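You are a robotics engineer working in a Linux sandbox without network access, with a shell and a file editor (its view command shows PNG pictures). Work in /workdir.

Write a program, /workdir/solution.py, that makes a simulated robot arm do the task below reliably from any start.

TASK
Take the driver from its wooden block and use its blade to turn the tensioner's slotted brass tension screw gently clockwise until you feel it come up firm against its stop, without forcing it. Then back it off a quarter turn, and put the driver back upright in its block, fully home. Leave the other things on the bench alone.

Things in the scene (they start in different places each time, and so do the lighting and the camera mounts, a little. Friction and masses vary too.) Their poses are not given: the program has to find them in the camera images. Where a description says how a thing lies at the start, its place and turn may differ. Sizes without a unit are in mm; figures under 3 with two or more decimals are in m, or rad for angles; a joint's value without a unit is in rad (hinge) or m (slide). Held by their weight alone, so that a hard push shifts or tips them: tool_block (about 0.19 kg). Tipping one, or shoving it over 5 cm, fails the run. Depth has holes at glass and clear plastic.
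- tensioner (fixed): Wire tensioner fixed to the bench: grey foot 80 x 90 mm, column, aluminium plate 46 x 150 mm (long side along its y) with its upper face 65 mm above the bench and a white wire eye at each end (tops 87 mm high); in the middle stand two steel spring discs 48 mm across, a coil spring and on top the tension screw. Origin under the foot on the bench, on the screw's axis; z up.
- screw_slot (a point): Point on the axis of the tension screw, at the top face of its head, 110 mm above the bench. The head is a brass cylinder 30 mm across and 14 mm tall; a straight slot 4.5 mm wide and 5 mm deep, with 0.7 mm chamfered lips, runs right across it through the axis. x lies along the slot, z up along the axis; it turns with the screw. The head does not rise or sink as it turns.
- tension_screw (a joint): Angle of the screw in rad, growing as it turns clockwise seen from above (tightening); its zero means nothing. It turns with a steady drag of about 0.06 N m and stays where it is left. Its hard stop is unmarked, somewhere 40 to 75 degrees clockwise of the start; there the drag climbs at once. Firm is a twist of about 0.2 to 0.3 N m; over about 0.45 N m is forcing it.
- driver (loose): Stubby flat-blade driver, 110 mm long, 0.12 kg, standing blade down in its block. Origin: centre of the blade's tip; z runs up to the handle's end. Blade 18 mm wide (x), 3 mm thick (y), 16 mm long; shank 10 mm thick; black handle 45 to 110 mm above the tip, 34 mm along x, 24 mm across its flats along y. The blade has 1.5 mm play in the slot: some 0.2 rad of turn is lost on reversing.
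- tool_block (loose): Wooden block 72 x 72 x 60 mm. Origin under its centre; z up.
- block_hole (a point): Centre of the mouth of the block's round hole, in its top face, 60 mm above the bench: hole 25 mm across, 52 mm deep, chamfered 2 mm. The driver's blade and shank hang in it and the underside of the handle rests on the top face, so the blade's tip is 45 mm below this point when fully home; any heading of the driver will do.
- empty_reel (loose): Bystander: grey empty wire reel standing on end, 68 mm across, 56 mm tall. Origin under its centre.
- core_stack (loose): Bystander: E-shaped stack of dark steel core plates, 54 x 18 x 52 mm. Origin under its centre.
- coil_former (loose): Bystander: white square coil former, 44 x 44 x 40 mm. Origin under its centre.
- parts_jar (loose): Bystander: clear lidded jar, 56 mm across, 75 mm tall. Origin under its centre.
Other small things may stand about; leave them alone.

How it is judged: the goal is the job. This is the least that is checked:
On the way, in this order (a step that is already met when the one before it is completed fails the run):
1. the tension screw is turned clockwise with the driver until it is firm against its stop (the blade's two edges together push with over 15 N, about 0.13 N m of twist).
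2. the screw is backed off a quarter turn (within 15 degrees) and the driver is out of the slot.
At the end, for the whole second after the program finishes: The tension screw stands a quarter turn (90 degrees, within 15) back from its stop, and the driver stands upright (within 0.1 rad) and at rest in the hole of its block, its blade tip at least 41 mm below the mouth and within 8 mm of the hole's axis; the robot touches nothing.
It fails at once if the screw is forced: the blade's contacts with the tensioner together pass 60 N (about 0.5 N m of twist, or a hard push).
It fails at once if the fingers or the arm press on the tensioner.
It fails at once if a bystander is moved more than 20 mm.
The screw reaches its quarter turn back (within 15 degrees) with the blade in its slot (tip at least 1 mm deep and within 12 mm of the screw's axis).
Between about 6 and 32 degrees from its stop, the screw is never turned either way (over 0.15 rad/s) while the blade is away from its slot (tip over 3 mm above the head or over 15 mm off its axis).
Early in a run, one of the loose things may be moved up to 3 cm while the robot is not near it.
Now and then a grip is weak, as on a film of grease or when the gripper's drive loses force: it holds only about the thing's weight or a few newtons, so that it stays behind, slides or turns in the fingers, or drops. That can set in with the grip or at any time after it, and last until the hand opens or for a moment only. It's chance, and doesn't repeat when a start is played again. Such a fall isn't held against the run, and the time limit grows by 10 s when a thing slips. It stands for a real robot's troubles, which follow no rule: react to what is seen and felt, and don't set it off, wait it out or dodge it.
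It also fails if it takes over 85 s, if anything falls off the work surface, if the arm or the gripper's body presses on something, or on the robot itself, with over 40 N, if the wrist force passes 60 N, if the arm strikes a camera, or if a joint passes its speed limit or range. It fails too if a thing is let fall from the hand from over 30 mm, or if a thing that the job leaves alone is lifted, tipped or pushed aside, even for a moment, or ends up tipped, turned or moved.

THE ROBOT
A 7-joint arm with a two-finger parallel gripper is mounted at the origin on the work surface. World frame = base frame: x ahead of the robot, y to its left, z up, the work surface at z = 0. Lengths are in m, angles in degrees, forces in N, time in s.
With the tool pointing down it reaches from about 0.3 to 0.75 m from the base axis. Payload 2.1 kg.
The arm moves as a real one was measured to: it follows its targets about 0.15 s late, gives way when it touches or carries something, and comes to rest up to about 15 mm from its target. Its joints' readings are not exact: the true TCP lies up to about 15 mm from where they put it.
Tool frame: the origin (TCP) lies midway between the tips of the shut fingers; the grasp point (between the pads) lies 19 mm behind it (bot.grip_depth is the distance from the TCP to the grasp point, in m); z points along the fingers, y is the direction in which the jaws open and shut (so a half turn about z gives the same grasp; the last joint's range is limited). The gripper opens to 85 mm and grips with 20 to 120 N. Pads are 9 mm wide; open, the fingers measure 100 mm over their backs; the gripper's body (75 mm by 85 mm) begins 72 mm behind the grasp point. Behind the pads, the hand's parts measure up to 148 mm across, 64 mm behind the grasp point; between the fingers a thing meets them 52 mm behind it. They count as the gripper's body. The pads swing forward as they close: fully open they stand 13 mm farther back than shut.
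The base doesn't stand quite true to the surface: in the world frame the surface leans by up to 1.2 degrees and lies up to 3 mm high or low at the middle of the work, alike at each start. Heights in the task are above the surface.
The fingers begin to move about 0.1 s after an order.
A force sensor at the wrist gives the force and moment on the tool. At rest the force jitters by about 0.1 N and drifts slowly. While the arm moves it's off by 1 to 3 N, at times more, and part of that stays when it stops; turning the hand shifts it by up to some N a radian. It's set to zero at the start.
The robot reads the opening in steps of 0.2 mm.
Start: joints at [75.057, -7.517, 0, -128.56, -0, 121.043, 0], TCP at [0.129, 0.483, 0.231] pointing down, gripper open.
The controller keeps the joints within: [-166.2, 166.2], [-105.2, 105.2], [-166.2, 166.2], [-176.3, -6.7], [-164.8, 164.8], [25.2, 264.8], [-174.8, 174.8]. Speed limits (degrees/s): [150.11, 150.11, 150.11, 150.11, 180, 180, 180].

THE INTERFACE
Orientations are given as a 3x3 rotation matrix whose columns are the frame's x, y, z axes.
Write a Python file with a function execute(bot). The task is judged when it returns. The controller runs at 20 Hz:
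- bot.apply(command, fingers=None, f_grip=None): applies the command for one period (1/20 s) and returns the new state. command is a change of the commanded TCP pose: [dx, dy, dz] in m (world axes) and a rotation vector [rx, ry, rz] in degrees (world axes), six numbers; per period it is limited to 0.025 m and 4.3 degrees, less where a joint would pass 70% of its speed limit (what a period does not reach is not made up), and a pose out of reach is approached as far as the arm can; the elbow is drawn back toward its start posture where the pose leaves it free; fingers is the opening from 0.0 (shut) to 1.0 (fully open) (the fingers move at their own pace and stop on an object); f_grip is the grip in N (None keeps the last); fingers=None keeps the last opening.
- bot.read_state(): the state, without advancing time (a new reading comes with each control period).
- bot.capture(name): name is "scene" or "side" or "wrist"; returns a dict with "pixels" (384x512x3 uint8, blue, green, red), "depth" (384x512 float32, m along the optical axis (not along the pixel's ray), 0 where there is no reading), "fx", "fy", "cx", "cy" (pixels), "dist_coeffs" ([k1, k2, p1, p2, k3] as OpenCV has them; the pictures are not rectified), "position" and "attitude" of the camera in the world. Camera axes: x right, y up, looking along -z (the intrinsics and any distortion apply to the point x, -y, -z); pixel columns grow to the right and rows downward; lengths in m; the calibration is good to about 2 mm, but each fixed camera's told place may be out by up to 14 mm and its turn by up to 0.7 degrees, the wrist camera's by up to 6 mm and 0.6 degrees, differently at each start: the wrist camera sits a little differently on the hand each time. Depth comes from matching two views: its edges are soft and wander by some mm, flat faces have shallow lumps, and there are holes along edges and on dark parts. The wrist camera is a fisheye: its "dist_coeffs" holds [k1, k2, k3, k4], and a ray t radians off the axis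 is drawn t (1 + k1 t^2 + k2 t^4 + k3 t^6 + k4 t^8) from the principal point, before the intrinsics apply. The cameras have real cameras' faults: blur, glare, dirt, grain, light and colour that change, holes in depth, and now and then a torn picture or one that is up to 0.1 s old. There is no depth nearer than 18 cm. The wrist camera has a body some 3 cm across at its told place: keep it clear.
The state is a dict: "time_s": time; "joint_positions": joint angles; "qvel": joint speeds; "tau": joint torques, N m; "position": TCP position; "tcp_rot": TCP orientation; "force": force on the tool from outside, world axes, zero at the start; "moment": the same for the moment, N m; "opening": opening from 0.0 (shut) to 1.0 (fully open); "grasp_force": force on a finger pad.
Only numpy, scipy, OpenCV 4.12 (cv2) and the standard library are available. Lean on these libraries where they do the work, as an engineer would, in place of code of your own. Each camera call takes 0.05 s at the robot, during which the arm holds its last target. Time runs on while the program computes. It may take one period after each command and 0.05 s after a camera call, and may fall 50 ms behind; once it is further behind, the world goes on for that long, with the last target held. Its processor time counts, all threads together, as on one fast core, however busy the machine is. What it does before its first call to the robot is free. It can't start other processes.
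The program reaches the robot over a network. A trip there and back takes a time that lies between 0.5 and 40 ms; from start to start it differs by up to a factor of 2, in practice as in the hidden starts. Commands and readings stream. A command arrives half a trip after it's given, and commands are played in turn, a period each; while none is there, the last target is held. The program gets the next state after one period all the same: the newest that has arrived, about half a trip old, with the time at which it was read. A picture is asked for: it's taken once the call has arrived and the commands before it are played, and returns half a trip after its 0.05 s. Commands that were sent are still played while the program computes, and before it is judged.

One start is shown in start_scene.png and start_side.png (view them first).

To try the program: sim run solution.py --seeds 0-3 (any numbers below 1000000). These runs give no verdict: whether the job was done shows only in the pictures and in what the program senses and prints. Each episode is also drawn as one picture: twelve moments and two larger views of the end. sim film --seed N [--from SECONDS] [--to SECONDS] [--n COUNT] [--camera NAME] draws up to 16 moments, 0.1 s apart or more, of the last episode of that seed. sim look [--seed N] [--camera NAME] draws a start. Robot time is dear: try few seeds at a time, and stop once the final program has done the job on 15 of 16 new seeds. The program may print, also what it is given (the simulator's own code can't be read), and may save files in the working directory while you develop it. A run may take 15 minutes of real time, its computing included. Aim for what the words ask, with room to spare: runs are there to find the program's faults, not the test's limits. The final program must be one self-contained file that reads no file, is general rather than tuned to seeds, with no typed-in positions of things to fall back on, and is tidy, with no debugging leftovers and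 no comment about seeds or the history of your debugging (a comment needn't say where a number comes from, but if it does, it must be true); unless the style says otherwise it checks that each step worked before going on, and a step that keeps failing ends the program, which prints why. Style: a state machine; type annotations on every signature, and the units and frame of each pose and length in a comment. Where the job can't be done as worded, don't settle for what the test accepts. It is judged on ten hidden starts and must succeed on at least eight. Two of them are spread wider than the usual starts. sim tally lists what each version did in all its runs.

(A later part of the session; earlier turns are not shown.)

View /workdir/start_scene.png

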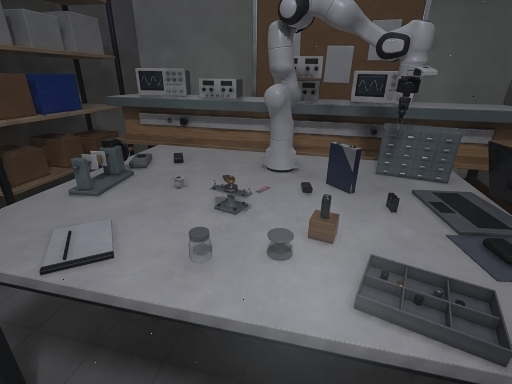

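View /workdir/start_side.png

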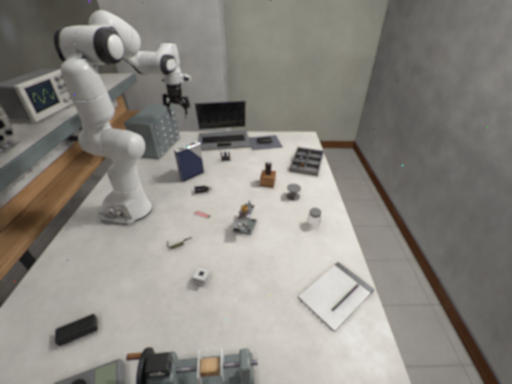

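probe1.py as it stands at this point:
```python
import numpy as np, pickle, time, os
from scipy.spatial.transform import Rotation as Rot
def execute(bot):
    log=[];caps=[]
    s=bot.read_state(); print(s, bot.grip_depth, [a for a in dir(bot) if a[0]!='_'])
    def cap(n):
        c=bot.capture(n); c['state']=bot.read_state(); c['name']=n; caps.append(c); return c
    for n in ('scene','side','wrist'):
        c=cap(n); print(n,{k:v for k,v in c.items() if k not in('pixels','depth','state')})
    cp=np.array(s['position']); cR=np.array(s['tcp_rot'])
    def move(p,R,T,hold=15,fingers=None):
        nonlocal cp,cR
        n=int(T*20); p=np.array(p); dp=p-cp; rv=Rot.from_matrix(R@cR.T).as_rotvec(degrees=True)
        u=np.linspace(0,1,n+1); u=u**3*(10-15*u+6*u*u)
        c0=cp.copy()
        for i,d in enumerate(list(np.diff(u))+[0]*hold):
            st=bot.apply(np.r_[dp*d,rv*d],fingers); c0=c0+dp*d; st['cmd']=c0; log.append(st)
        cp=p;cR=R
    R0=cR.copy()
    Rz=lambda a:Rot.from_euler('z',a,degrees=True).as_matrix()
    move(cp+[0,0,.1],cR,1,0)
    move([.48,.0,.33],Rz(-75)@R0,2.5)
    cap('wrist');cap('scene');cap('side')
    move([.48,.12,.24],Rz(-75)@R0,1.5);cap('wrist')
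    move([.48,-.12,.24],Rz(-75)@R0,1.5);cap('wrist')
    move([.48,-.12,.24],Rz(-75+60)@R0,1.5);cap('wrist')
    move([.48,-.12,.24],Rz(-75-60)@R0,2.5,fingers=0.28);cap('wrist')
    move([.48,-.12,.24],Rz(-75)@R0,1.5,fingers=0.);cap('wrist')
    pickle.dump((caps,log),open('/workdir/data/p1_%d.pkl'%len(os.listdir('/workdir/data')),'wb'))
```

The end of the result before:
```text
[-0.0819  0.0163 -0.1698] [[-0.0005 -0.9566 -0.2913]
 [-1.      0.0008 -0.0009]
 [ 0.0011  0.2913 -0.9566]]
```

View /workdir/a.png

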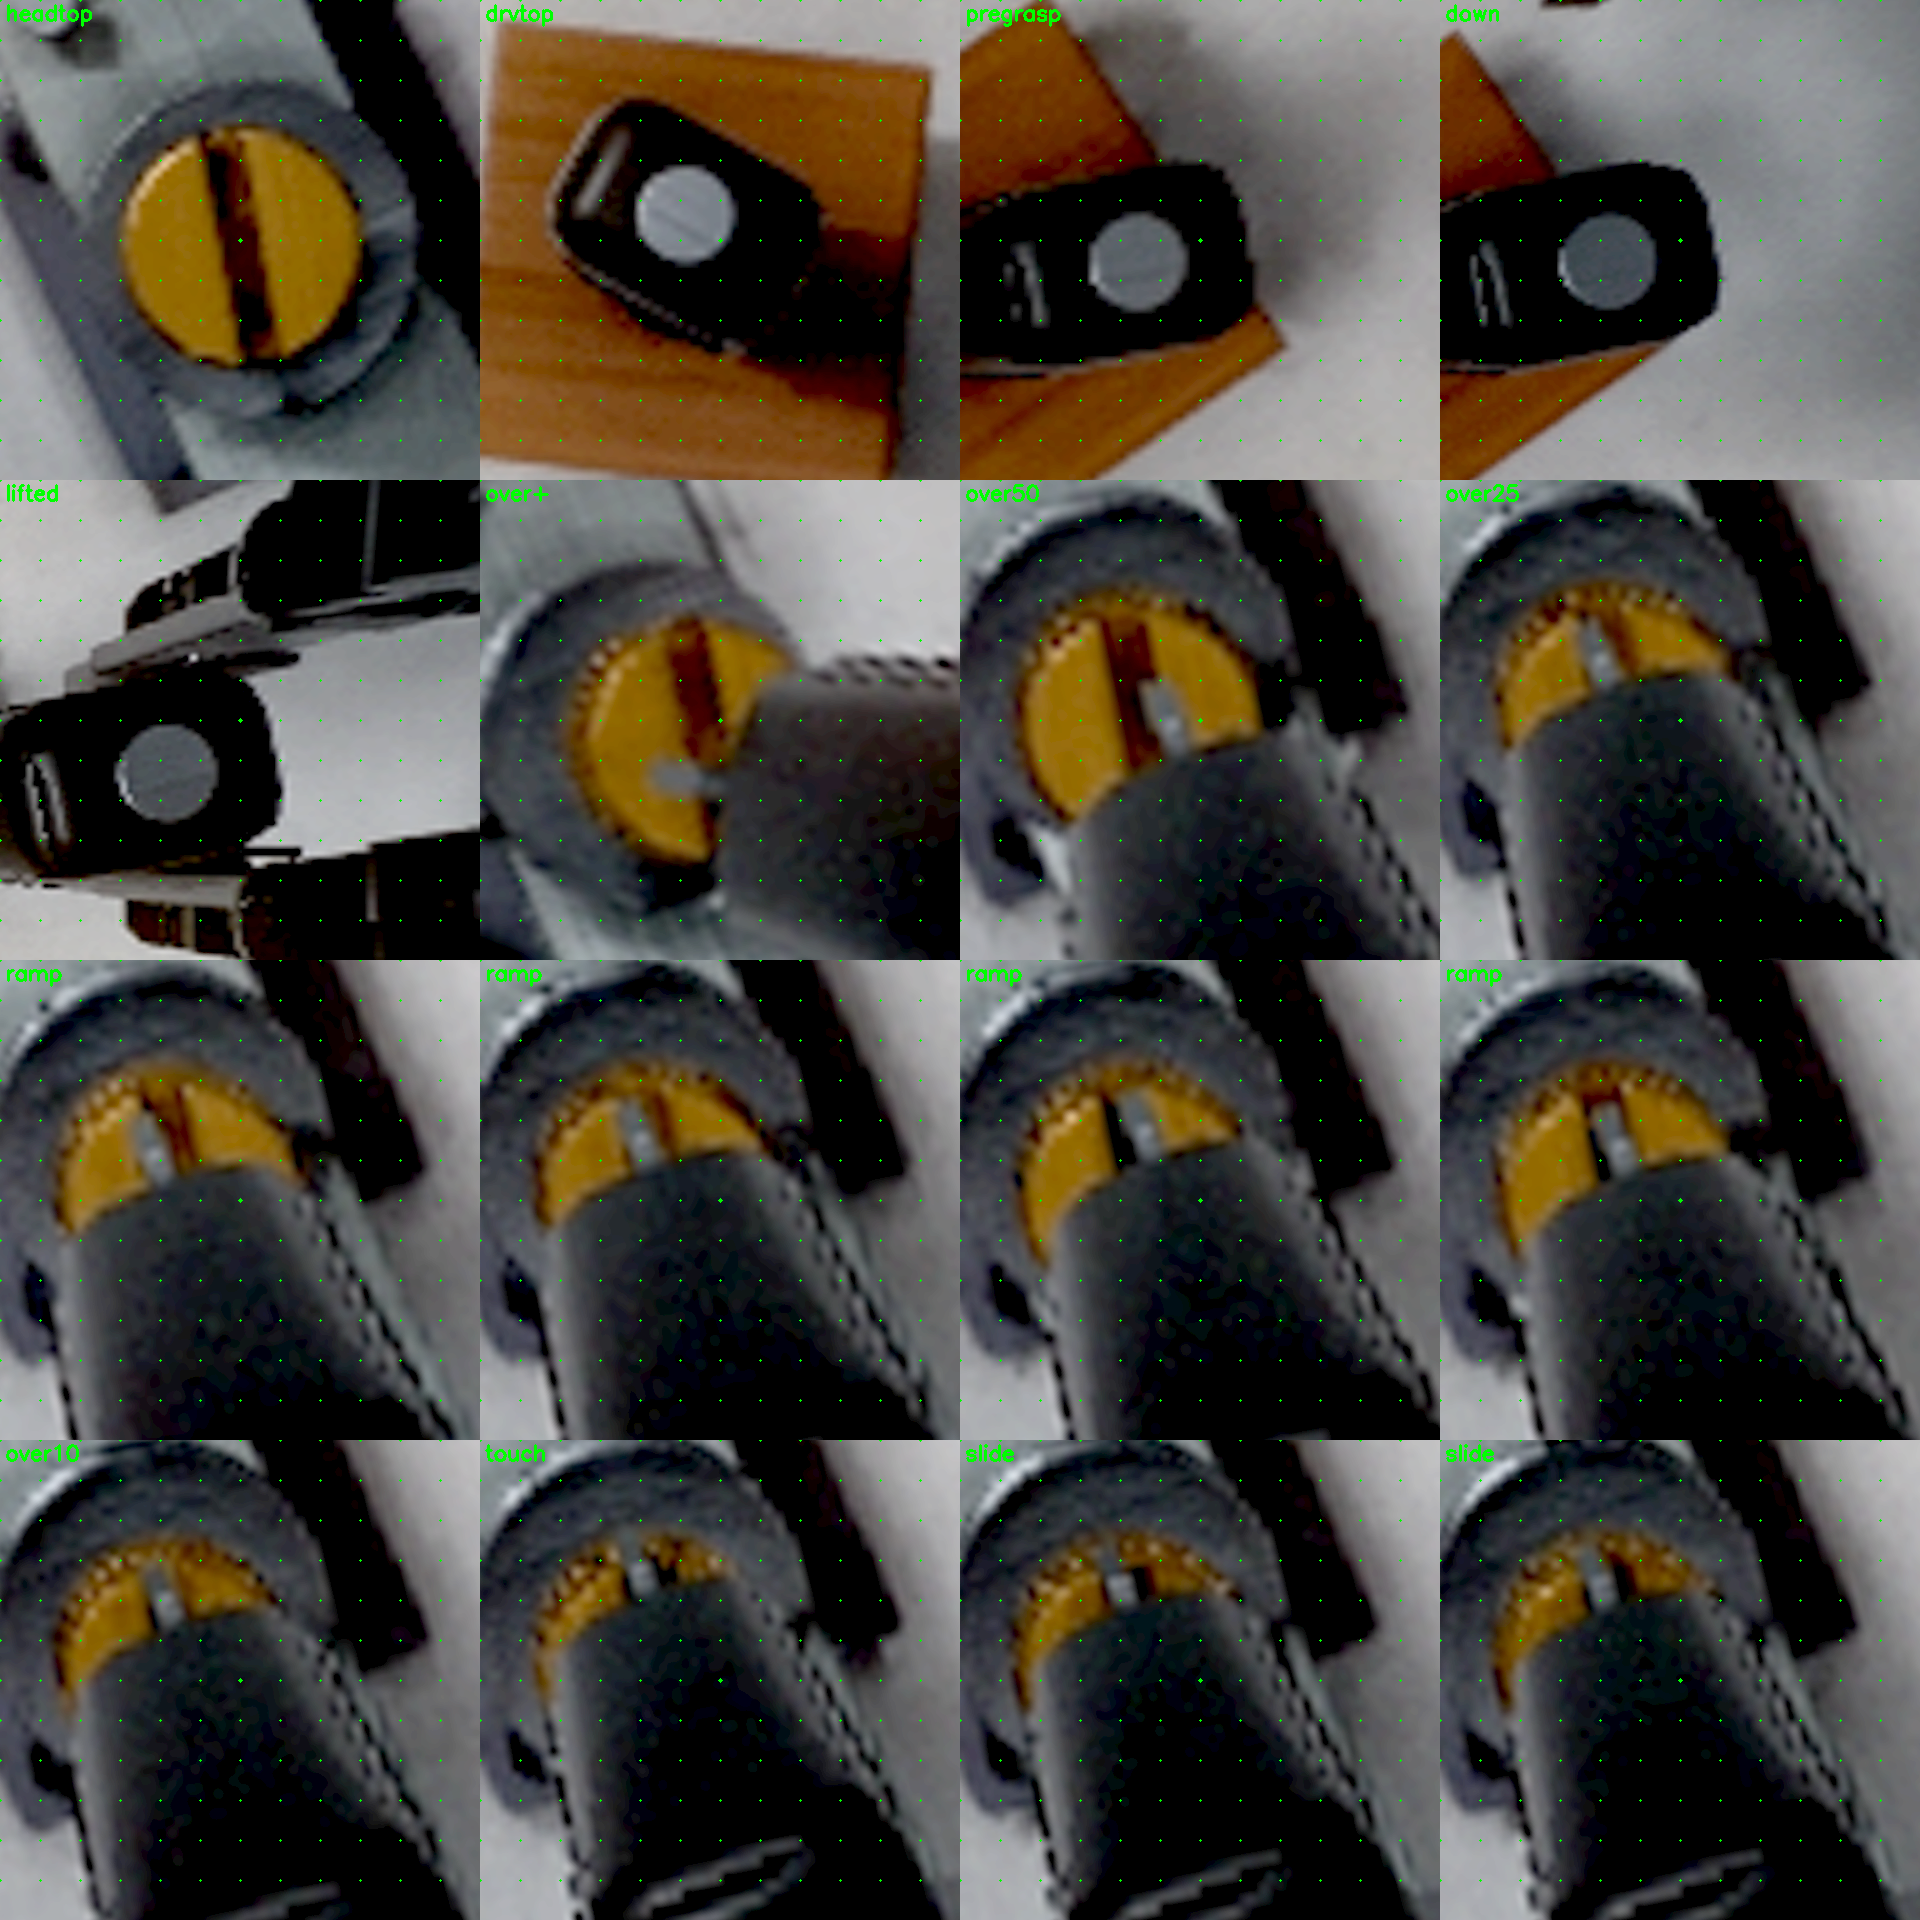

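```bash
cd /workdir; cat > solution.py <<'E'
"""Set a wire tensioner with a stubby driver: up to the stop, then a quarter turn back.

Units: m, rad, N, N m and s, unless a name or comment says otherwise.
Frames:
  world  the base frame as the joint readings give it. The readings err by an amount that
         depends on the posture, so each thing is measured from the posture it is worked in.
  tool   origin at the TCP, z along the fingers, y across the jaws.
A heading is the angle of an x axis about world z; it shrinks in a clockwise turn.
"""
from __future__ import annotations

from collections import Counter, deque
from dataclasses import dataclass
from enum import Enum, auto
from functools import lru_cache
from typing import Any, Callable

import cv2
import numpy as np
from scipy.spatial.transform import Rotation

Array = np.ndarray

# Sizes of the things, m. Heights are above the bench.
HEAD_HEIGHT = 0.110
HEAD_RADIUS = 0.015
SLOT_DEPTH = 0.005
PLATE_HEIGHT = 0.065
BLOCK_HEIGHT = 0.060
BLOCK_HALF = 0.036
DRIVER_LENGTH = 0.110
HOME_DEPTH = 0.045              # blade tip below the hole's mouth when fully home
HANDLE_HALF = (0.017, 0.012)    # along the driver's x and y
CAP_RADIUS = 0.006              # bright metal disc on the handle's end
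CAP_HEIGHT = BLOCK_HEIGHT - HOME_DEPTH + DRIVER_LENGTH

# The hand.
PERIOD = 0.05                   # s
JAW_SPAN = 0.085                # m between the pads when fully open
JAW_READY = 0.060               # m between the pads around the handle
GRIP_FORCE = 80.0               # N
GRASP_DEPTH = 0.052             # m of the TCP below the handle's end

# The screw.
FIRM_TWIST = 0.22               # N m
HALF_PLAY = 0.1                 # rad that the blade turns from mid slot until it drives
QUARTER_TURN = np.pi / 2        # rad

GRID = 0.00025                  # m per cell of a flattened picture
UP = np.array([0.0, 0.0, 1.0])  # world


class Failure(Exception):
    """The job cannot go on; the message says why."""


# ---------------------------------------------------------------- geometry

def unit(v: Array) -> Array:
    return v / np.linalg.norm(v)


def turn(rotvec: Array) -> Array:
    """Rotation matrix of a rotation vector (rad)."""
    return Rotation.from_rotvec(rotvec).as_matrix()


def turn_between(start: Array, end: Array) -> Array:
    """World rotation vector (rad) that takes one orientation to another."""
    return Rotation.from_matrix(end @ start.T).as_rotvec()


def level_axes(up: Array, heading: float = 0.0) -> Array:
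    """World orientation with z along `up` and x at the heading."""
    x = np.array([np.cos(heading), np.sin(heading), 0.0])
    x = unit(x - UP * (x @ up) / up[2])
    return np.column_stack([x, np.cross(up, x), up])


def hand_down(up: Array, heading: float) -> Array:
    """World orientation of the tool pointing against `up`, its x at the heading."""
    return level_axes(up, heading) * [1, -1, -1]


def bearing(v: Array) -> float:
    """Heading (rad) of a world vector, or of a world point seen from the base."""
    return float(np.arctan2(v[1], v[0]))


def nearest_alike(angle: float, near: float, period: float = np.pi) -> float:
    """The angle plus that multiple of the period which brings it closest to `near`."""
    return near + (angle - near + period / 2) % period - period / 2


@dataclass
class Plane:
    point: Array  # world, m
    up: Array     # world, unit normal

    def height(self, points: Array) -> Array:
        """Height (m) of world points above the plane."""
        return (points - self.point) @ self.up

    def at_height(self, point: Array, height: float) -> Array:
        """The world point moved along the normal to a height (m) above the plane."""
        return point + self.up * (height - self.height(point))


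# ---------------------------------------------------------------- pictures

@lru_cache(maxsize=4)
def pixel_rays(lens: tuple[float, ...], rows: int, cols: int) -> Array:
    """Fisheye ray of every pixel, at unit depth (x right, y down, z ahead)."""
    fx, fy, cx, cy, *coeffs = lens
    pixels = np.dstack(np.meshgrid(np.arange(cols), np.arange(rows))).astype(np.float32)
    matrix = np.array([[fx, 0, cx], [0, fy, cy], [0, 0, 1]])
    flat = cv2.fisheye.undistortPoints(pixels.reshape(-1, 1, 2), matrix, np.array(coeffs))
    return np.dstack([flat.reshape(rows, cols, 2), np.ones((rows, cols), np.float32)])


class View:
    """One wrist picture with its camera pose, corrected for the error of the mount."""

    def __init__(self, shot: dict[str, Any], state: dict[str, Any], mount_fix: Array) -> None:
        self.tcp = np.array(state["position"])    # world, m
        self.hand = np.array(state["tcp_rot"])    # world
        fix = self.hand @ mount_fix[:, :3] @ self.hand.T
        self.origin = (self.tcp + fix @ (shot["position"] - self.tcp)
                       + self.hand @ mount_fix[:, 3])         # world, m
        self.axes = fix @ shot["attitude"] * [1, -1, -1]      # world; right, down, ahead
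        self.lens = (shot["fx"], shot["fy"], shot["cx"], shot["cy"], *shot["dist_coeffs"])
        self.pixels = shot["pixels"].astype(np.float32)
        self.depth = shot["depth"]                            # m

    def cloud(self, stride: int = 1) -> tuple[Array, Array]:
        """World points (m) that have a depth, and their colours."""
        part = np.s_[::stride, ::stride]
        seen = (self.depth[part] > 0) & (self.depth[part] < 1.0)
        local = pixel_rays(self.lens, *self.depth.shape)[part][seen] * self.depth[part][seen, None]
        return local @ self.axes.T + self.origin, self.pixels[part][seen]

    def flatten(self, centre: Array, axes: Array, half: float, cell: float = GRID) -> Array:
        """The picture laid on the x-y plane of `axes` through `centre` (world, m).

        It spans +-half (m); columns run along x and rows along y.
        """
        count = round(half / cell)
        knots = np.linspace(-count * cell, count * cell, 41)
        x, y = np.meshgrid(knots, knots)
        local = (centre + x[..., None] * axes[:, 0] + y[..., None] * axes[:, 1]
                 - self.origin).reshape(-1, 3) @ self.axes
        fx, fy, cx, cy, *coeffs = self.lens
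        where = cv2.fisheye.distortPoints((local[:, :2] / local[:, 2:])[:, None],
                                          np.array([[fx, 0, cx], [0, fy, cy], [0, 0, 1]]),
                                          np.array(coeffs)).reshape(41, 41, 2).astype(np.float32)
        fine = np.meshgrid(*[np.linspace(0, 40, 2 * count + 1, dtype=np.float32)] * 2)
        where = cv2.remap(where, *fine, cv2.INTER_LINEAR)
        return cv2.remap(self.pixels, where, None, cv2.INTER_CUBIC)

    def bench(self, near: Array) -> tuple[Plane, Array] | None:
        """The bench around a world point (m), and its colour, which stands for grey."""
        points, colours = self.cloud(4)
        around = np.linalg.norm(points[:, :2] - near[:2], axis=1) < 0.3
        keep = around & (np.abs(points[:, 2]) < 0.04)
        for band in (0.010, 0.005, 0.003, 0.002):  # m
            if keep.sum() < 300:
                return None
            middle = points[keep].mean(axis=0)
            normal = np.linalg.eigh(np.cov(points[keep].T))[1][:, 0]
            plane = Plane(middle, normal * np.sign(normal[2]))
            keep = around & (np.abs(plane.height(points)) < band)
        return plane, np.median(colours[keep], axis=0) + 1.0


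def warmth(colours: Array, grey: Array) -> Array:
    """Red less blue, in units of the bench's brightness: high on brass and wood."""
    return (colours[..., 2] / grey[2] - colours[..., 0] / grey[0]).astype(np.float32)


def sample(image: Array, x: Array, y: Array, cell: float = GRID) -> Array:
    """Values of a flattened picture at places x, y (m from its middle)."""
    middle = (image.shape[0] - 1) / 2
    return cv2.remap(image, (x / cell + middle).astype(np.float32),
                     (y / cell + middle).astype(np.float32), cv2.INTER_LINEAR,
                     borderMode=cv2.BORDER_REPLICATE)


def ring(inner: float, outer: float, cell: float, half: float | None = None) -> Array:
    """Mask of the cells between two radii (m) in a square of +-half (m)."""
    count = int(np.ceil((half or outer) / cell))
    radius = np.hypot(*np.mgrid[-count:count + 1, -count:count + 1]) * cell
    return ((radius >= inner) & (radius <= outer)).astype(np.float32)


def ring_mean(image: Array, inner: float, outer: float, cell: float) -> Array:
    """Mean of the image between two radii (m) around every cell."""
    mask = ring(inner, outer, cell)
    return cv2.filter2D(image, -1, mask / mask.sum(), borderType=cv2.BORDER_REPLICATE)


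def peak(score: Array, cell: float) -> tuple[Array, float]:
    """Place (m from the middle of the map) and value of a score map's maximum."""
    _, best, _, where = cv2.minMaxLoc(score)
    return (np.array(where) - (score.shape[0] - 1) / 2) * cell, best


def fit_rim(image: Array, centre: Array, radius: float, angles: Array,
            free_radius: bool) -> tuple[Array, float, float]:
    """Fit a circle to the edge of a bright disc in a flattened picture.

    Returns the centre and the radius (m) and the share of the rim that fits.
    """
    rays = np.column_stack([np.cos(angles), np.sin(angles)])
    design = np.column_stack([rays, np.ones(len(rays))]) if free_radius else rays
    smooth = cv2.GaussianBlur(image, (0, 0), 1.5)
    for reach in (0.003, 0.0015, 0.0012):  # m
        steps = np.linspace(-reach, reach, 31)
        profile = sample(smooth, centre[0] + np.outer(rays[:, 0], radius + steps),
                         centre[1] + np.outer(rays[:, 1], radius + steps))
        fall = np.maximum(-np.gradient(profile, axis=1), 0)
        weight = np.maximum(fall - 0.6 * fall.max(axis=1, keepdims=True), 0) + 1e-12
        edge = weight @ steps / weight.sum(axis=1)
        trust = np.ones(len(rays))
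        for _ in range(6):
            shift = np.linalg.lstsq(design * trust[:, None], edge * trust, rcond=None)[0]
            miss = edge - design @ shift
            trust = 1 / np.sqrt(1 + (miss / 0.0003) ** 2)
        centre = centre + shift[:2]
        radius += shift[2] if free_radius else 0.0
    return centre, radius, float(np.mean(np.abs(miss) < 0.0005))


def line_means(image: Array, centre: Array, angle: float, across: Array, half: float) -> Array:
    """Means of a flattened picture along lines of length 2 * half (m) that run at an angle.

    `across` holds their distances (m) to the left of the centre.
    """
    along, off = np.meshgrid(np.linspace(-half, half, 41), across)
    c, s = np.cos(angle), np.sin(angle)
    return sample(image, centre[0] + along * c - off * s,
                  centre[1] + along * s + off * c).mean(axis=1)


def best_angle(score: Callable[[float], float]) -> float:
    """The angle (rad) in a half turn with the highest score."""
    coarse = max(np.radians(np.arange(0, 180, 4)), key=score)
    fine = np.radians(np.arange(-5, 5.1, 1.0))
    values = np.array([score(coarse + a) for a in fine])
    weight = np.maximum(values - np.median(values), 0) + 1e-12
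    return float(coarse + weight @ fine / weight.sum())


# ---------------------------------------------------------------- finding things

class Survey:
    """Top-down maps of the bench from one view."""

    CELL = 0.004                         # m
    HALF = 0.55                          # m
    MIDDLE = np.array([0.5, 0.0, 0.0])   # world, m: middle of the arm's reach

    def __init__(self, view: View, plane: Plane, grey: Array) -> None:
        points, colours = view.cloud()
        self.plane = plane
        self.size = 2 * round(self.HALF / self.CELL) + 1
        heights = plane.height(points)
        cells = np.round((points[:, :2] - self.MIDDLE[:2]) / self.CELL).astype(int) + self.size // 2
        keep = ((heights > 0.012) & (heights < plane.height(view.tcp) - 0.04)
                & (cells >= 0).all(axis=1) & (cells < self.size).all(axis=1))
        self.cells, self.heights = cells[keep], heights[keep]
        self.points = points[keep]  # world, m
        self.warm = warmth(colours[keep], grey) / ((colours[keep] / grey).sum(axis=1) + 0.05) > 0.08
        x, y = np.meshgrid(*[(np.arange(self.size) - self.size // 2) * self.CELL] * 2)
        reach = np.hypot(x + self.MIDDLE[0], y + self.MIDDLE[1])
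        self.in_reach = ((reach > 0.28) & (reach < 0.85)).astype(np.float32)

    def layer(self, low: float, high: float, warm_only: bool = False) -> Array:
        """Map of the cells with a surface between two heights (m)."""
        chosen = (self.heights > low) & (self.heights < high) & (self.warm | (not warm_only))
        layer = np.zeros((self.size, self.size), np.float32)
        layer[self.cells[chosen, 1], self.cells[chosen, 0]] = 1
        return cv2.morphologyEx(layer, cv2.MORPH_CLOSE, np.ones((2, 2), np.uint8))

    def best(self, score: Array, least: float, height: float) -> Array | None:
        """World point (m), at a height above the bench, where a score map peaks."""
        place, value = peak(score * self.in_reach, self.CELL)
        if value < least:
            return None
        point = self.MIDDLE + np.append(place, 0.0)
        return point + UP * (height - self.plane.height(point))

    def head(self) -> Array | None:
        """A brass disc that stands alone at the head's height, over a plate."""
        band = (HEAD_HEIGHT - 0.010, HEAD_HEIGHT + 0.007)
        top = (self.layer(*band) + 2 * self.layer(*band, warm_only=True)) / 3
        plate = ring_mean(self.layer(PLATE_HEIGHT - 0.006, PLATE_HEIGHT + 0.006), 0.03, 0.075, self.CELL)
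        score = (ring_mean(top, 0, HEAD_RADIUS, self.CELL) * np.minimum(plate / 0.12, 1)
                 - 3 * ring_mean(self.layer(band[0], 1.0), 0.026, 0.045, self.CELL))
        return self.best(score, 0.3, HEAD_HEIGHT)

    def block(self) -> Array | None:
        """A wooden square at the block's height, with nothing that high around it."""
        band = (BLOCK_HEIGHT - 0.006, BLOCK_HEIGHT + 0.006)
        score = (ring_mean(self.layer(*band, warm_only=True), 0.015, 0.040, self.CELL)
                 - 2 * ring_mean(self.layer(*band), 0.054, 0.066, self.CELL))
        return self.best(score, 0.3, BLOCK_HEIGHT)

    def tallest(self, start: Array, end: Array, margin: float) -> float:
        """Height (m) of the tallest thing within a margin (m) of a line between world points."""
        way = (end - start)[:2]
        offsets = self.points[:, :2] - start[:2]
        share = np.clip(offsets @ way / (way @ way + 1e-9), 0, 1)
        near = self.heights[np.linalg.norm(offsets - np.outer(share, way), axis=1) < margin]
        return float(np.sort(near)[-10]) if len(near) >= 10 else 0.0


@dataclass
class Sighting:
    point: Array           # world, m
    up: Array              # world, unit normal of the bench
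    heading: float = 0.0   # rad, known up to a half turn


def see_head(view: View, guess: Array) -> Sighting | None:
    """Centre of the screw head's top face and the heading of its slot."""
    bench = view.bench(guess)
    if bench is None:
        return None
    plane, grey = bench
    origin, axes = plane.at_height(guess, HEAD_HEIGHT), level_axes(plane.up)
    flat = view.flatten(origin, axes, 0.05)
    brass = warmth(flat, grey)
    small = brass[::4, ::4].copy()
    centre, contrast = peak(ring_mean(small, 0, HEAD_RADIUS, 4 * GRID)
                            - ring_mean(small, 0.017, 0.021, 4 * GRID), 4 * GRID)
    # Only on the side away from the camera is the outline the rim of the top face.
    away = bearing(origin + axes[:, :2] @ centre - view.origin)
    centre, _, fit = fit_rim(brass, centre, HEAD_RADIUS,
                             away + np.radians(np.arange(-100, 101, 4)), False)
    if contrast < 0.08 or fit < 0.6:
        return None
    red = flat[..., 2].copy()
    across = np.arange(-0.005, 0.0051, 0.0005)
    heading = best_angle(lambda a: float(np.sum(np.diff(line_means(red, centre, a, across, 0.011)) ** 2)))
    return Sighting(origin + axes[:, :2] @ centre, plane.up, heading)


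def find_cap(flat: Array, radii: tuple[float, ...]) -> tuple[Array, float] | None:
    """Centre and radius (m) of the handle's bright cap in a flattened picture."""
    blue = np.sqrt(np.maximum(flat[..., 0], 0) + 4)
    small = cv2.GaussianBlur(blue, (0, 0), 1)[::2, ::2].copy()
    found = []
    for radius in radii:
        disc = ring(0, radius, 2 * GRID, 1.55 * radius)
        match = cv2.matchTemplate(small, disc, cv2.TM_CCOEFF_NORMED)
        found.append((*peak(match, 2 * GRID), radius))
    centre, likeness, radius = max(found, key=lambda f: f[1])
    if likeness < 0.6:
        return None
    centre, radius, fit = fit_rim(flat[..., 0].copy(), centre, radius,
                                  np.radians(np.arange(0, 360, 6)), True)
    return (centre, radius) if fit > 0.7 else None


def see_driver(view: View, guess: Array) -> Sighting | None:
    """Cap of the driver standing in its block; the heading holds when seen from right above."""
    bench = view.bench(guess)
    if bench is None:
        return None
    plane, grey = bench
    origin, axes = plane.at_height(guess, CAP_HEIGHT), level_axes(plane.up)
    flat = view.flatten(origin, axes, 0.065)
    cap = find_cap(flat, (CAP_RADIUS,))
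    if cap is None or abs(cap[1] - CAP_RADIUS) > 0.0006:
        return None
    wood = np.sqrt(np.maximum(warmth(flat, grey), 0) + 0.02)
    steps = np.arange(-0.002, 0.0021, GRID)

    def outline(angle: float) -> float:
        """How sharply the wood begins outside the handle's four sides."""
        total = 0.0
        for side in range(4):
            gap, half = (HANDLE_HALF[1], 0.010) if side % 2 == 0 else (HANDLE_HALF[0], 0.005)
            means = line_means(wood, cap[0], angle + side * np.pi / 2, gap + steps, half)
            total += half * np.max(means[4:] - means[:-4])
        return total

    return Sighting(origin + axes[:, :2] @ cap[0], plane.up, best_angle(outline))


def see_block(view: View, guess: Array) -> Sighting | None:
    """Centre of the block's top face, which is the hole's mouth, seen from right above."""
    bench = view.bench(guess)
    if bench is None:
        return None
    plane, grey = bench
    origin, axes = plane.at_height(guess, BLOCK_HEIGHT), level_axes(plane.up)
    cell = 2 * GRID
    flat = cv2.GaussianBlur(view.flatten(origin, axes, 0.1, cell), (0, 0), 1.5)
    hue = warmth(flat, grey) / ((flat / grey).sum(axis=2) + 0.05).astype(np.float32)
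    place, _ = peak(ring_mean(hue[::4, ::4].copy(), 0.02, BLOCK_HALF, 4 * cell), 4 * cell)
    around = np.radians(np.arange(0, 360, 5))[None]
    level = np.median(sample(hue, place[0] + 0.029 * np.cos(around), place[1] + 0.029 * np.sin(around), cell))
    outlines = cv2.findContours((hue > level / 2).astype(np.uint8), cv2.RETR_EXTERNAL, cv2.CHAIN_APPROX_SIMPLE)[0]
    if not outlines:
        return None
    middle, sides, _ = cv2.minAreaRect(max(outlines, key=cv2.contourArea))
    if np.abs(np.array(sides) * cell - 2 * BLOCK_HALF).max() > 0.005:
        return None
    return Sighting(origin + axes[:, :2] @ ((np.array(middle) - hue.shape[0] // 2) * cell), plane.up)


def see_held_cap(view: View, cap: Array) -> Array | None:
    """Where the cap is in the hand (tool, m), given where it was (tool, m).

    Its distance from the camera follows from its apparent size.
    """
    origin = view.tcp + view.hand @ cap
    found = find_cap(view.flatten(origin, view.hand, 0.035), (0.0064, 0.006, 0.0055, 0.005, 0.0046))
    if found is None:
        return None
    sight = origin + view.hand[:, :2] @ found[0] - view.origin
    return view.hand.T @ (view.origin + sight * CAP_RADIUS / found[1] - view.tcp)


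def solve_mount(views: list[tuple[View, Sighting]]) -> tuple[Array, Sighting]:
    """Find the camera's mount error from one point seen at several headings of the hand.

    The part of each sighting that turns with the hand is the mount's error. Returns the
    correction (3x4 transform in the tool frame, m) and the corrected sighting.
    """
    design = np.vstack([np.hstack([np.eye(3), view.hand[:, :2]]) for view, _ in views])
    point = np.linalg.lstsq(design, np.concatenate([s.point for _, s in views]), rcond=None)[0]
    up = np.linalg.lstsq(design, np.concatenate([s.up for _, s in views]), rcond=None)[0]
    view, last = views[-1]
    rotation = turn(np.cross(np.append(up[3:], -1.0), -UP))
    pivot = view.hand.T @ (last.point - view.tcp)  # tool, m
    shift = pivot - rotation @ pivot - np.append(point[3:], 0.0)
    heading = np.mean([nearest_alike(s.heading, last.heading) for _, s in views])
    return np.column_stack([rotation, shift]), Sighting(point[:3], unit(up[:3]), float(heading))


# ---------------------------------------------------------------- the arm

class Arm:
    """Steers a point of the hand along a reference and trims away the arm's standing error."""

    LAG = 4       # periods that the arm runs behind its targets
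    GAIN = 0.13   # share of the error trimmed per period

    def __init__(self, bot: Any) -> None:
        self.bot = bot
        self.state = bot.read_state()
        self.point = np.zeros(3)                        # tool, m: the steered point
        self.goal = np.array(self.state["position"])    # world, m: reference for the point
        self.rot = np.array(self.state["tcp_rot"])      # world: reference for the hand
        self.sent = (self.goal.copy(), self.rot.copy())  # world: the commanded TCP pose
        self.trim = np.zeros(3)                         # world, m
        self.trim_rot = np.zeros(3)                     # world rotation vector, rad
        self.trail = deque([self.sent], maxlen=self.LAG)
        self.jaw = JAW_SPAN                             # m
        self.grip = GRIP_FORCE                          # N
        self.recent = deque([self.state], maxlen=8)

    @property
    def time(self) -> float:
        return self.state["time_s"]

    @property
    def hand(self) -> Array:
        """Orientation of the tool, world."""
        return np.asarray(self.state["tcp_rot"])

    @property
    def position(self) -> Array:
        """The steered point, world, m."""
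        return self.state["position"] + self.hand @ self.point

    @property
    def gap(self) -> float:
        """Opening between the pads, m."""
        return self.state["opening"] * JAW_SPAN

    def heading(self, rot: Array | None = None) -> float:
        """Heading (rad) of the hand, counted so that it stays within the last joint's range."""
        straight = bearing(self.state["position"]) - np.radians(self.state["joint_positions"][6])
        return nearest_alike(bearing((self.hand if rot is None else rot)[:, 0]), straight, 2 * np.pi)

    def load(self, count: int = 2) -> Array:
        """Force (N) and moment (N m) in world axes, averaged over the last readings."""
        return np.mean([np.append(s["force"], s["moment"]) for s in list(self.recent)[-count:]], axis=0)

    def steer(self, point: Array) -> None:
        """Make another point of the hand (tool, m) the steered one, without moving."""
        self.goal = self.goal + self.rot @ (point - self.point)
        self.trim = self.trim + (turn(self.trim_rot) @ self.rot - self.rot) @ (point - self.point)
        self.point = point.copy()
        self.trail = deque([(self.goal, self.rot)], maxlen=self.LAG)

    def step(self, goal: Array, rot: Array, trim: Array | None = None, trim_rot: Array | None = None) -> None:
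        """One period toward a reference (world, m); the trims weigh each world axis' feedback."""
        late_goal, late_rot = self.trail[0]
        if trim is not None:
            self.trim = np.clip(self.trim + self.GAIN * trim * (late_goal - self.position), -0.03, 0.03)
        if trim_rot is not None:
            self.trim_rot = np.clip(self.trim_rot + self.GAIN * trim_rot * turn_between(self.hand, late_rot),
                                    -0.06, 0.06)
        self.goal, self.rot = goal, rot
        self.trail.append((goal, rot))
        hand = turn(self.trim_rot) @ rot
        tcp = goal + self.trim - hand @ self.point
        shift, spin = tcp - self.sent[0], turn_between(self.sent[1], hand)
        shift *= min(1.0, 0.024 / (np.linalg.norm(shift) + 1e-12))
        spin *= min(1.0, np.radians(4.2) / (np.linalg.norm(spin) + 1e-12))
        self.state = self.bot.apply(np.append(shift, np.degrees(spin)), self.jaw / JAW_SPAN, self.grip)
        self.sent = (self.sent[0] + shift, turn(spin) @ self.sent[1])
        self.recent.append(self.state)

    def hold(self, seconds: float) -> None:
        for _ in range(round(seconds / PERIOD)):
            self.step(self.goal, self.rot)

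    def move(self, goal: Array, up: Array, heading: float, speed: float = 0.38, over: float | None = None) -> None:
        """Go smoothly to a world point (m) with the hand down at a heading.

        `speed` is the peak in m/s; `over` is the world z (m) to keep while travelling.
        """
        start, start_heading, start_up = self.goal, self.heading(self.rot), -self.rot[:, 2]
        top = max(start[2], goal[2], over or -1.0)
        rise, fall = (top - start[2], top - goal[2]) if over else (0.0, 0.0)
        way = goal - start + UP * (fall - rise)
        main = max(1.5 * np.linalg.norm(way) / speed, 1.5 * abs(heading - start_heading) / np.radians(82),
                   np.sqrt(6 * np.linalg.norm(way) / 1.2), 0.3)
        rising, falling = np.sqrt(6 * rise / 1.2), np.sqrt(6 * fall / 1.2)
        total = 0.6 * rising + main + 0.6 * falling

        def ease(elapsed: float, span: float) -> float:
            share = float(np.clip(elapsed / max(span, 1e-6), 0, 1))
            return share * share * (3 - 2 * share)

        for t in np.linspace(0, total, int(np.ceil(total / PERIOD)) + 1)[1:]:
            share = ease(t - 0.6 * rising, main)
            lift = rise * ease(t, rising) - fall * ease(t - total + falling, falling)
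            self.step(start + way * share + UP * lift,
                      hand_down(unit(start_up + (up - start_up) * share),
                                start_heading + (heading - start_heading) * share))

    def settle(self, tolerance: float, limit: float = 1.5) -> None:
        """Trim until the point is within the tolerance (m), for at most `limit` seconds."""
        self.hold(0.15)
        for _ in range(round(limit / PERIOD)):
            if (np.linalg.norm(self.goal - self.position) < tolerance
                    and np.linalg.norm(turn_between(self.hand, self.rot)) < 0.006 + 3 * tolerance):
                return
            self.step(self.goal, self.rot, np.ones(3), np.ones(3))

    def rest(self) -> None:
        """Wait until the hand stands still."""
        self.hold(0.15)
        for _ in range(14):
            before, now = self.recent[-3], self.state
            if (np.linalg.norm(now["position"] - before["position"]) < 0.0004
                    and np.linalg.norm(turn_between(before["tcp_rot"], now["tcp_rot"])) < 0.002):
                return
            self.hold(PERIOD)

    def set_jaw(self, gap: float) -> None:
        """Order an opening (m) and wait until the fingers stop."""
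        self.jaw = gap
        self.hold(0.25)
        for _ in range(20):
            if abs(self.recent[-3]["opening"] - self.state["opening"]) * JAW_SPAN < 0.0003:
                return
            self.hold(PERIOD)

    def descend(self, target: Array, up: Array, speed: float, force: float, zero: Array) -> bool:
        """Go straight down toward a world point (m); True if something pushes back first.

        `speed` is in m/s, `force` (N) is counted from the load `zero`.
        """
        height = float((self.goal - target) @ up)
        sideways = np.array([1.0, 1.0, 0.0])
        for left in np.append(np.arange(height, 0, -speed * PERIOD)[1:], np.zeros(self.LAG)):
            push = (self.load() - zero)[:3] @ up
            if push > force:
                return True
            free = push < 1.5
            self.step(target + up * left, self.rot, sideways * free, UP * free)
        return False


# ---------------------------------------------------------------- the job

class State(Enum):
    SURVEY = auto()
    MEASURE_SCREW = auto()
    MEASURE_DRIVER = auto()
    GRASP = auto()
    LIFT = auto()
    READ_SLOT = auto()
    INSERT = auto()
    TIGHTEN = auto()
    BACK_OFF = auto()
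    WITHDRAW = auto()
    PUT_BACK = auto()
    CHECK_HOME = auto()
    DONE = auto()


class Job:
    """The state machine: each state is the method of the same name and returns the next."""

    MAX_VISITS = 5
    # World, m: where the TCP goes to look over the arm's reach.
    LOOKOUTS = ((0.60, 0.0, 0.33), (0.55, 0.22, 0.33), (0.55, -0.22, 0.33))

    def __init__(self, bot: Any) -> None:
        self.bot = bot
        self.arm = Arm(bot)
        self.visits: Counter[State] = Counter()
        self.trouble = "no progress"
        self.mount_fix = np.eye(3, 4)          # tool: correction of the wrist camera's pose
        self.map: Survey
        self.head: Sighting                    # top of the screw; heading of the slot now
        self.hole: Sighting                    # mouth of the block's hole
        self.driver: Sighting                  # cap of the driver in its block
        self.cap = np.zeros(3)                 # tool, m: the held driver's cap
        self.cap_seen = np.zeros(3)            # tool, m: the cap as first seen in this grip
        self.zero = np.zeros(6)                # world, N and N m: load with the blade free
        self.start_heading = 0.0               # rad: the slot as it was found
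        self.stop_heading: float | None = None  # rad: the slot at the stop, once felt
        self.screw_set = False

    def run(self) -> None:
        state = State.SURVEY
        while state is not State.DONE:
            self.visits[state] += 1
            if self.visits[state] > self.MAX_VISITS:
                raise Failure(f"{state.name} keeps failing: {self.trouble}")
            state = getattr(self, state.name.lower())()

    def retry(self, why: str, state: State) -> State:
        """Note a step that did not work and name the state that deals with it."""
        self.trouble = why
        print(f"{self.arm.time:.1f} s: {why}; going to {state.name}")
        return state

    # ---- helpers

    def look(self) -> View:
        shot = self.bot.capture("wrist")
        return View(shot, self.bot.read_state(), self.mount_fix)

    def sight(self, finder: Callable[[View, Array], Sighting | None],
              guess: Array) -> tuple[View, Sighting] | None:
        """Look until two pictures agree about a thing near a world point (m)."""
        self.arm.rest()
        earlier: list[Sighting] = []
        for _ in range(5):
            view = self.look()
            seen = finder(view, guess)
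            if seen is None:
                continue
            for other in earlier:
                heading = nearest_alike(other.heading, seen.heading)
                if np.linalg.norm(other.point - seen.point) < 0.001 and abs(heading - seen.heading) < 0.05:
                    return view, Sighting((other.point + seen.point) / 2, unit(other.up + seen.up),
                                          (heading + seen.heading) / 2)
            earlier.append(seen)
        return None

    def travel(self, goal: Array, up: Array, heading: float) -> None:
        """Take the steered point to a world point (m), above all that stands on the way."""
        clear = self.map.tallest(self.arm.goal, goal, 0.07) + 0.035
        self.arm.move(goal, up, heading, over=self.map.plane.at_height(goal, clear)[2])

    def view_from_above(self, point: Array, up: Array, heading: float) -> None:
        """Put the camera right above a world point (m), the fingers clear of the driver."""
        view = self.look()
        camera = view.hand.T @ (view.origin - view.tcp)  # tool, m
        goal = point - hand_down(up, heading)[:, :2] @ camera[:2]
        height = max(CAP_HEIGHT + 0.04, self.map.tallest(goal, goal, 0.07) + 0.03)
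        self.travel(self.map.plane.at_height(goal, height), up, heading)
        self.arm.settle(0.004, 0.6)

    def work_heading(self) -> float:
        """Heading of the slot, of its two, that leaves the last joint room for both turns."""
        return nearest_alike(self.head.heading, bearing(self.head.point) + np.radians(10))

    def twist(self) -> float:
        """Twist (N m) that the blade puts on the screw, positive clockwise."""
        return float(-(self.arm.load(1) - self.zero)[3:] @ self.arm.hand[:, 2])

    def held_cap(self) -> Array | None:
        """The cap in the hand now (tool, m), or None if it is not to be seen."""
        for _ in range(3):
            cap = see_held_cap(self.look(), self.cap)
            if cap is not None:
                return cap
        return None

    # ---- states

    def survey(self) -> State:
        lookout = np.array(self.LOOKOUTS[(self.visits[State.SURVEY] - 1) % len(self.LOOKOUTS)])
        self.arm.move(lookout, UP, bearing(lookout), speed=0.45, over=lookout[2])
        self.arm.rest()
        for _ in range(2):
            view = self.look()
            bench = view.bench(lookout)
            if bench is None:
                continue
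            self.map = Survey(view, *bench)
            head, block = self.map.head(), self.map.block()
            if head is not None and block is not None:
                self.head, self.hole = Sighting(head, bench[0].up), Sighting(block, bench[0].up)
                return State.MEASURE_SCREW
        return self.retry("the screw and the block are not both in sight", State.SURVEY)

    def measure_screw(self) -> State:
        """Look at the screw from the posture it will be turned in, at two headings."""
        self.mount_fix = np.eye(3, 4)
        views = []
        for swing in np.radians([50, -50]):
            goal = self.head.point + self.head.up * (DRIVER_LENGTH - GRASP_DEPTH + 0.01)
            heading = bearing(goal) + swing
            if views:
                self.arm.move(goal, self.head.up, heading)
            else:
                self.travel(goal, self.head.up, heading)
                self.arm.settle(0.004, 0.6)
            found = self.sight(see_head, self.head.point)
            if found is None:
                return self.retry("the screw's head cannot be made out", State.SURVEY)
            views.append(found)
        self.mount_fix, self.head = solve_mount(views)
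        self.start_heading = self.head.heading = self.work_heading()
        return State.MEASURE_DRIVER

    def measure_driver(self) -> State:
        """From right above, find the hole and the heading of the handle's flats."""
        self.arm.jaw = JAW_READY
        self.view_from_above(self.hole.point, self.hole.up, bearing(self.hole.point))
        block = self.sight(see_block, self.hole.point)
        if block is None:
            return self.retry("the block cannot be made out", State.SURVEY)
        view, self.hole = block
        aside = np.cross(view.origin - self.hole.point, self.hole.up)
        if np.linalg.norm(aside) > 0.015:
            return self.retry("the block is not where it was", State.MEASURE_DRIVER)
        driver = self.sight(see_driver, self.hole.point)
        if driver is None:
            return self.retry("the driver is not seen in its block", State.MEASURE_DRIVER)
        self.driver = driver[1]
        return State.GRASP

    def grasp(self) -> State:
        arm, up = self.arm, self.driver.up
        heading = nearest_alike(self.driver.heading, bearing(self.driver.point))
        arm.move(self.driver.point + up * 0.02, up, heading)
        arm.settle(0.003, 0.6)
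        found = self.sight(see_driver, self.driver.point)
        if found is None or np.linalg.norm(found[1].point - self.driver.point) > 0.008:
            return self.retry("the driver is not where it was", State.MEASURE_DRIVER)
        self.hole.point = self.hole.point + found[1].point - self.driver.point
        self.driver.point = found[1].point
        if arm.descend(self.driver.point - up * GRASP_DEPTH, up, 0.06, 8.0, arm.load(4)):
            arm.move(self.driver.point + up * 0.04, up, heading)
            return self.retry("the fingers met something on the way down", State.MEASURE_DRIVER)
        arm.settle(0.0012, 0.8)
        arm.set_jaw(0.0)
        self.cap = arm.hand.T @ (self.driver.point - arm.position)
        seen = self.held_cap()
        print('cap', self.cap, seen, arm.gap)
        if seen is None or abs(arm.gap - 2 * HANDLE_HALF[1]) > 0.004:
            arm.set_jaw(JAW_READY)
            arm.move(self.driver.point + up * 0.04, up, heading)
            return self.retry("the fingers are not on the handle's flats", State.MEASURE_DRIVER)
        self.cap_seen = seen
        self.cap[1] = 0.0
        arm.steer(self.cap + UP * DRIVER_LENGTH)
        return State.LIFT

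    def lift(self) -> State:
        arm, up = self.arm, self.hole.up
        arm.move(arm.goal + up * (HOME_DEPTH + 0.02), up, arm.heading(arm.rot), speed=0.12)
        arm.rest()
        print('lifted', self.held_cap())
        return State.READ_SLOT

    def read_slot(self) -> State:
        """Hold the driver behind the head, out of the camera's way, and read the slot."""
        heading = self.head.heading
        self.travel(self.head.point + level_axes(self.head.up, heading) @ [0.018, 0, 0.045], self.head.up, heading)
        found = self.sight(see_head, self.head.point)
        if found is None:
            return self.retry("the slot cannot be read", State.READ_SLOT)
        print('slot', np.degrees([heading, nearest_alike(found[1].heading, heading)]), self.arm.hand.T @ (found[1].point - self.head.point) * 1000, self.held_cap())
        self.head.heading = nearest_alike(found[1].heading, heading)
        if self.stop_heading is not None and abs(self.head.heading - self.stop_heading - QUARTER_TURN) < np.radians(7):
            self.screw_set = True
            return State.PUT_BACK
        return State.INSERT

    def insert(self) -> State:
        arm, up = self.arm, self.head.up
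        arm.move(self.head.point + up * 0.022, up, self.head.heading)
        arm.settle(0.0015, 0.8)
        arm.descend(self.head.point + up * 0.008, up, 0.014, 6.0, arm.load(4))
        self.zero = arm.load(6)
        touched = arm.descend(self.head.point - up * 0.016, up, 0.010, 4.0, self.zero)
        arm.hold(0.2)
        depth = (self.head.point - arm.position) @ up
        print('insert', touched, depth, arm.hand.T @ (arm.position - self.head.point) * 1000, arm.load() - self.zero)
        self.look()
        if depth < 0.003:
            raise Failure('missed')
        return State.TIGHTEN if self.stop_heading is None else State.BACK_OFF

    def tighten(self) -> State:
        arm, up = self.arm, self.head.up
        heading = arm.heading(arm.rot)
        while heading > self.start_heading - np.radians(95):
            rate = np.radians(25 if heading > self.start_heading - np.radians(33) else 3)
            if self.twist() > 0.16:
                break
            heading -= rate * PERIOD
            arm.step(arm.goal, hand_down(up, heading))
        else:
            raise Failure('no stop')
        arm.hold(0.6)
        print('stop', self.twist(), np.degrees(arm.heading() - self.start_heading))
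        self.stop_heading = arm.heading() + HALF_PLAY
        return State.BACK_OFF

    def back_off(self) -> State:
        arm, up = self.arm, self.head.up
        wanted = self.stop_heading + QUARTER_TURN
        arm.move(arm.goal, up, wanted + HALF_PLAY)
        arm.rest()
        self.head.heading = arm.heading() - HALF_PLAY
        arm.move(arm.goal, up, wanted)
        return State.WITHDRAW

    def withdraw(self) -> State:
        arm, up = self.arm, self.head.up
        arm.move(self.head.point + up * 0.02, up, arm.heading(arm.rot), speed=0.05)
        return State.READ_SLOT

    def put_back(self) -> State:
        arm, up = self.arm, self.hole.up
        heading = nearest_alike(self.driver.heading, bearing(self.driver.point))
        self.travel(self.hole.point + up * 0.025, up, heading)
        arm.settle(0.0015, 0.8)
        print('return', self.held_cap())
        zero = arm.load(4)
        arm.descend(self.hole.point - up * (HOME_DEPTH - 0.008), up, 0.04, 5.0, zero)
        touched = arm.descend(self.hole.point - up * (HOME_DEPTH + 0.012), up, 0.015, 4.0, zero)
        print('home', touched, arm.hand.T @ (arm.position - self.hole.point) * 1000)
        arm.set_jaw(JAW_READY)
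        arm.steer(np.zeros(3))
        arm.move(self.hole.point + up * (CAP_HEIGHT - BLOCK_HEIGHT + 0.03), up, heading, speed=0.15)
        return State.CHECK_HOME

    def check_home(self) -> State:
        found = self.sight(see_driver, self.hole.point)
        print('final', found and self.arm.hand.T @ (found[1].point - self.hole.point) * 1000)
        return State.DONE


def execute(bot: Any) -> None:
    try:
        Job(bot).run()
        print("Done: the screw is a quarter turn back from its stop and the driver is home.")
    except Failure as why:
        print(f"Gave up: {why}")
E
cat > rec.py <<'E'

# ---- development recorder
import pickle as _pk, os as _os, traceback as _tb
class _Rec:
    def __init__(s,bot): s.b=bot; s.log=[]; s.caps=[]; s.tag=''; s.grip_depth=bot.grip_depth; s.job=None
    def read_state(s): return s.b.read_state()
    def apply(s,c,f=None,g=None):
        st=s.b.apply(c,f,g); a=s.job.arm
        s.log.append(dict(st,tag=s.tag,c=c,f=f,goal=a.goal,rot=a.rot,point=a.point,trim=a.trim,trim_rot=a.trim_rot)); return st
    def capture(s,n):
        c=s.b.capture(n); s.caps.append(dict(c,tag=s.tag,state=s.b.read_state(),fix=s.job.mount_fix,ctx={k:getattr(s.job,k).point.copy() for k in('head','hole','driver') if hasattr(s.job,k)},cap=s.job.cap.copy())); return c
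def execute(bot):
    np.set_printoptions(precision=4,suppress=True,linewidth=170)
    r=_Rec(bot); job=Job(r); r.job=job; seq=[]
    for st in State:
        n=st.name.lower()
        if hasattr(job,n):
            def w(f=getattr(job,n),n=n):
                r.tag=n; seq.append('%s@%.1f'%(n,job.arm.time)); return f()
            setattr(job,n,w)
    try: job.run(); print('DONE')
    except Failure as e: print('Gave up',e)
    except Exception: _tb.print_exc(file=__import__('sys').stdout)
    finally:
        print(' '.join(seq)); print('fix',job.mount_fix[:,3]*1000,Rotation.from_matrix(job.mount_fix[:,:3]).as_rotvec(degrees=True))
        import time as _t
        fn='/workdir/data/r%03d_%d.pkl'%(len(_os.listdir('/workdir/data')),_os.getpid()%100); print(fn); _pk.dump((r.caps,r.log),open(fn,'wb'))
E
cat > dev.sh <<'E'
#!/bin/bash
cd /workdir; cat solution.py $2 rec.py > dev.py; sim run dev.py --seeds $1
E
chmod +x dev.sh
cat > t1.py <<'E'
from solution import *
import pickle,time
np.set_printoptions(precision=4,suppress=True,linewidth=170)
for f in ('p1_0','p2_1'):
  caps,log=pickle.load(open('data/%s.pkl'%f,'rb'))
  w=[c for c in caps if c['name']=='wrist'][f=='p1_0':]
  V=lambda c:View(c,c['state'],np.eye(3,4))
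  t=time.time();v=V(w[0]);S=Survey(v,*v.bench(np.array([.6,0,0])));H,B=S.head(),S.block();print(H,B,time.time()-t)
  for c in w:
    t=time.time();v=V(c)
    print(c.get('tag'),'H',see_head(v,H),'\n   D',see_driver(v,B),'\n   B',see_block(v,B),'C',see_held_cap(v,np.array([0,0,-.045])),'%.3f'%(time.time()-t))
    if c.get('tag')=='over50':break
E
OMP_NUM_THREADS=1 python3 t1.py
```

```text
[0.54   0.148  0.1136] [ 0.572  -0.024   0.0682] 2.0226805210113525
None H Sighting(point=array([0.5345, 0.1449, 0.1137]), up=array([-0.0152,  0.0235,  0.9996]), heading=0.9465467594877507) 
   D Sighting(point=array([ 0.5667, -0.0267,  0.1332]), up=array([-0.0156,  0.0235,  0.9996]), heading=0.6561568350582522) 
   B None C None 0.297
None H Sighting(point=array([0.534 , 0.1496, 0.1165]), up=array([-0.0182,  0.0205,  0.9996]), heading=0.9617114761446075) 
   D Sighting(point=array([ 0.5665, -0.0222,  0.1356]), up=array([-0.0182,  0.0203,  0.9996]), heading=1.1145845641490573) 
   B None C None 0.216
None H Sighting(point=array([0.5319, 0.1454, 0.1102]), up=array([-0.0114,  0.0281,  0.9995]), heading=0.9793278751987351) 
   D None 
   B None C None 0.147
None H None 
   D Sighting(point=array([ 0.5624, -0.0221,  0.1315]), up=array([-0.018 ,  0.0222,  0.9996]), heading=0.4140669212504114) 
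   B None C None 0.240
None H Sighting(point=array([0.5293, 0.1424, 0.11  ]), up=array([-0.0033,  0.028 ,  0.9996]), heading=0.973609222487189) 
   D None 
   B None C None 0.072
None H Sighting(point=array([0.5318, 0.1453, 0.1099]), up=array([-0.0114,  0.0298,  0.9995]), heading=0.9774066792286383) 
   D None 
   B None C None 0.118
[ 0.516  -0.2     0.1177] [0.588  0.324  0.0584] 0.15448570251464844
survey H Sighting(point=array([ 0.5143, -0.2039,  0.1177]), up=array([-0.0152,  0.0195,  0.9997]), heading=1.7402209070315244) 
   D None 
   B None C None 0.124
headtop H Sighting(point=array([ 0.512 , -0.2018,  0.116 ]), up=array([-0.0113,  0.0241,  0.9996]), heading=1.750474693921063) 
   D None 
   B None C None 0.113
drvtop H None 
   D Sighting(point=array([0.5792, 0.326 , 0.129 ]), up=array([-0.0237,  0.0122,  0.9996]), heading=2.6190233968204244) 
   B Sighting(point=array([0.5829, 0.3239, 0.0641]), up=array([-0.0237,  0.0122,  0.9996]), heading=0.0) C [ 0.0754 -0.0329  0.058 ] 0.144
pregrasp H None 
   D Sighting(point=array([0.5752, 0.3263, 0.1303]), up=array([-0.0198,  0.0101,  0.9998]), heading=2.6473599708784605) 
   B Sighting(point=array([0.5776, 0.325 , 0.0653]), up=array([-0.0198,  0.0101,  0.9998]), heading=0.0) C None 0.112
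down H None 
   D Sighting(point=array([0.574 , 0.3274, 0.1303]), up=array([-0.0193,  0.0095,  0.9998]), heading=2.627404534119365) 
   B Sighting(point=array([0.576 , 0.3263, 0.0653]), up=array([-0.0193,  0.0095,  0.9998]), heading=0.0) C [-0.0084  0.0056 -0.0437] 0.118
closed H None 
   D Sighting(point=array([0.5749, 0.3279, 0.1302]), up=array([-0.0195,  0.0096,  0.9998]), heading=0.43092718744165903) 
   B Sighting(point=array([0.5761, 0.3263, 0.0653]), up=array([-0.0195,  0.0096,  0.9998]), heading=0.0) C [-0.0092  0.007  -0.0442] 0.104
lifted H Sighting(point=array([ 0.5117, -0.1736,  0.1197]), up=array([-0.0197,  0.0115,  0.9997]), heading=1.578454496467216) 
   D None 
   B Sighting(point=array([0.5793, 0.3243, 0.0654]), up=array([-0.0207,  0.011 ,  0.9997]), heading=0.0) C [-0.0094  0.0066 -0.0454] 0.083
over+ H None 
   D None 
   B None C [-0.0092  0.007  -0.0438] 0.076
over50 H None 
   D None 
   B None C [-0.009   0.0068 -0.0442] 0.089
```

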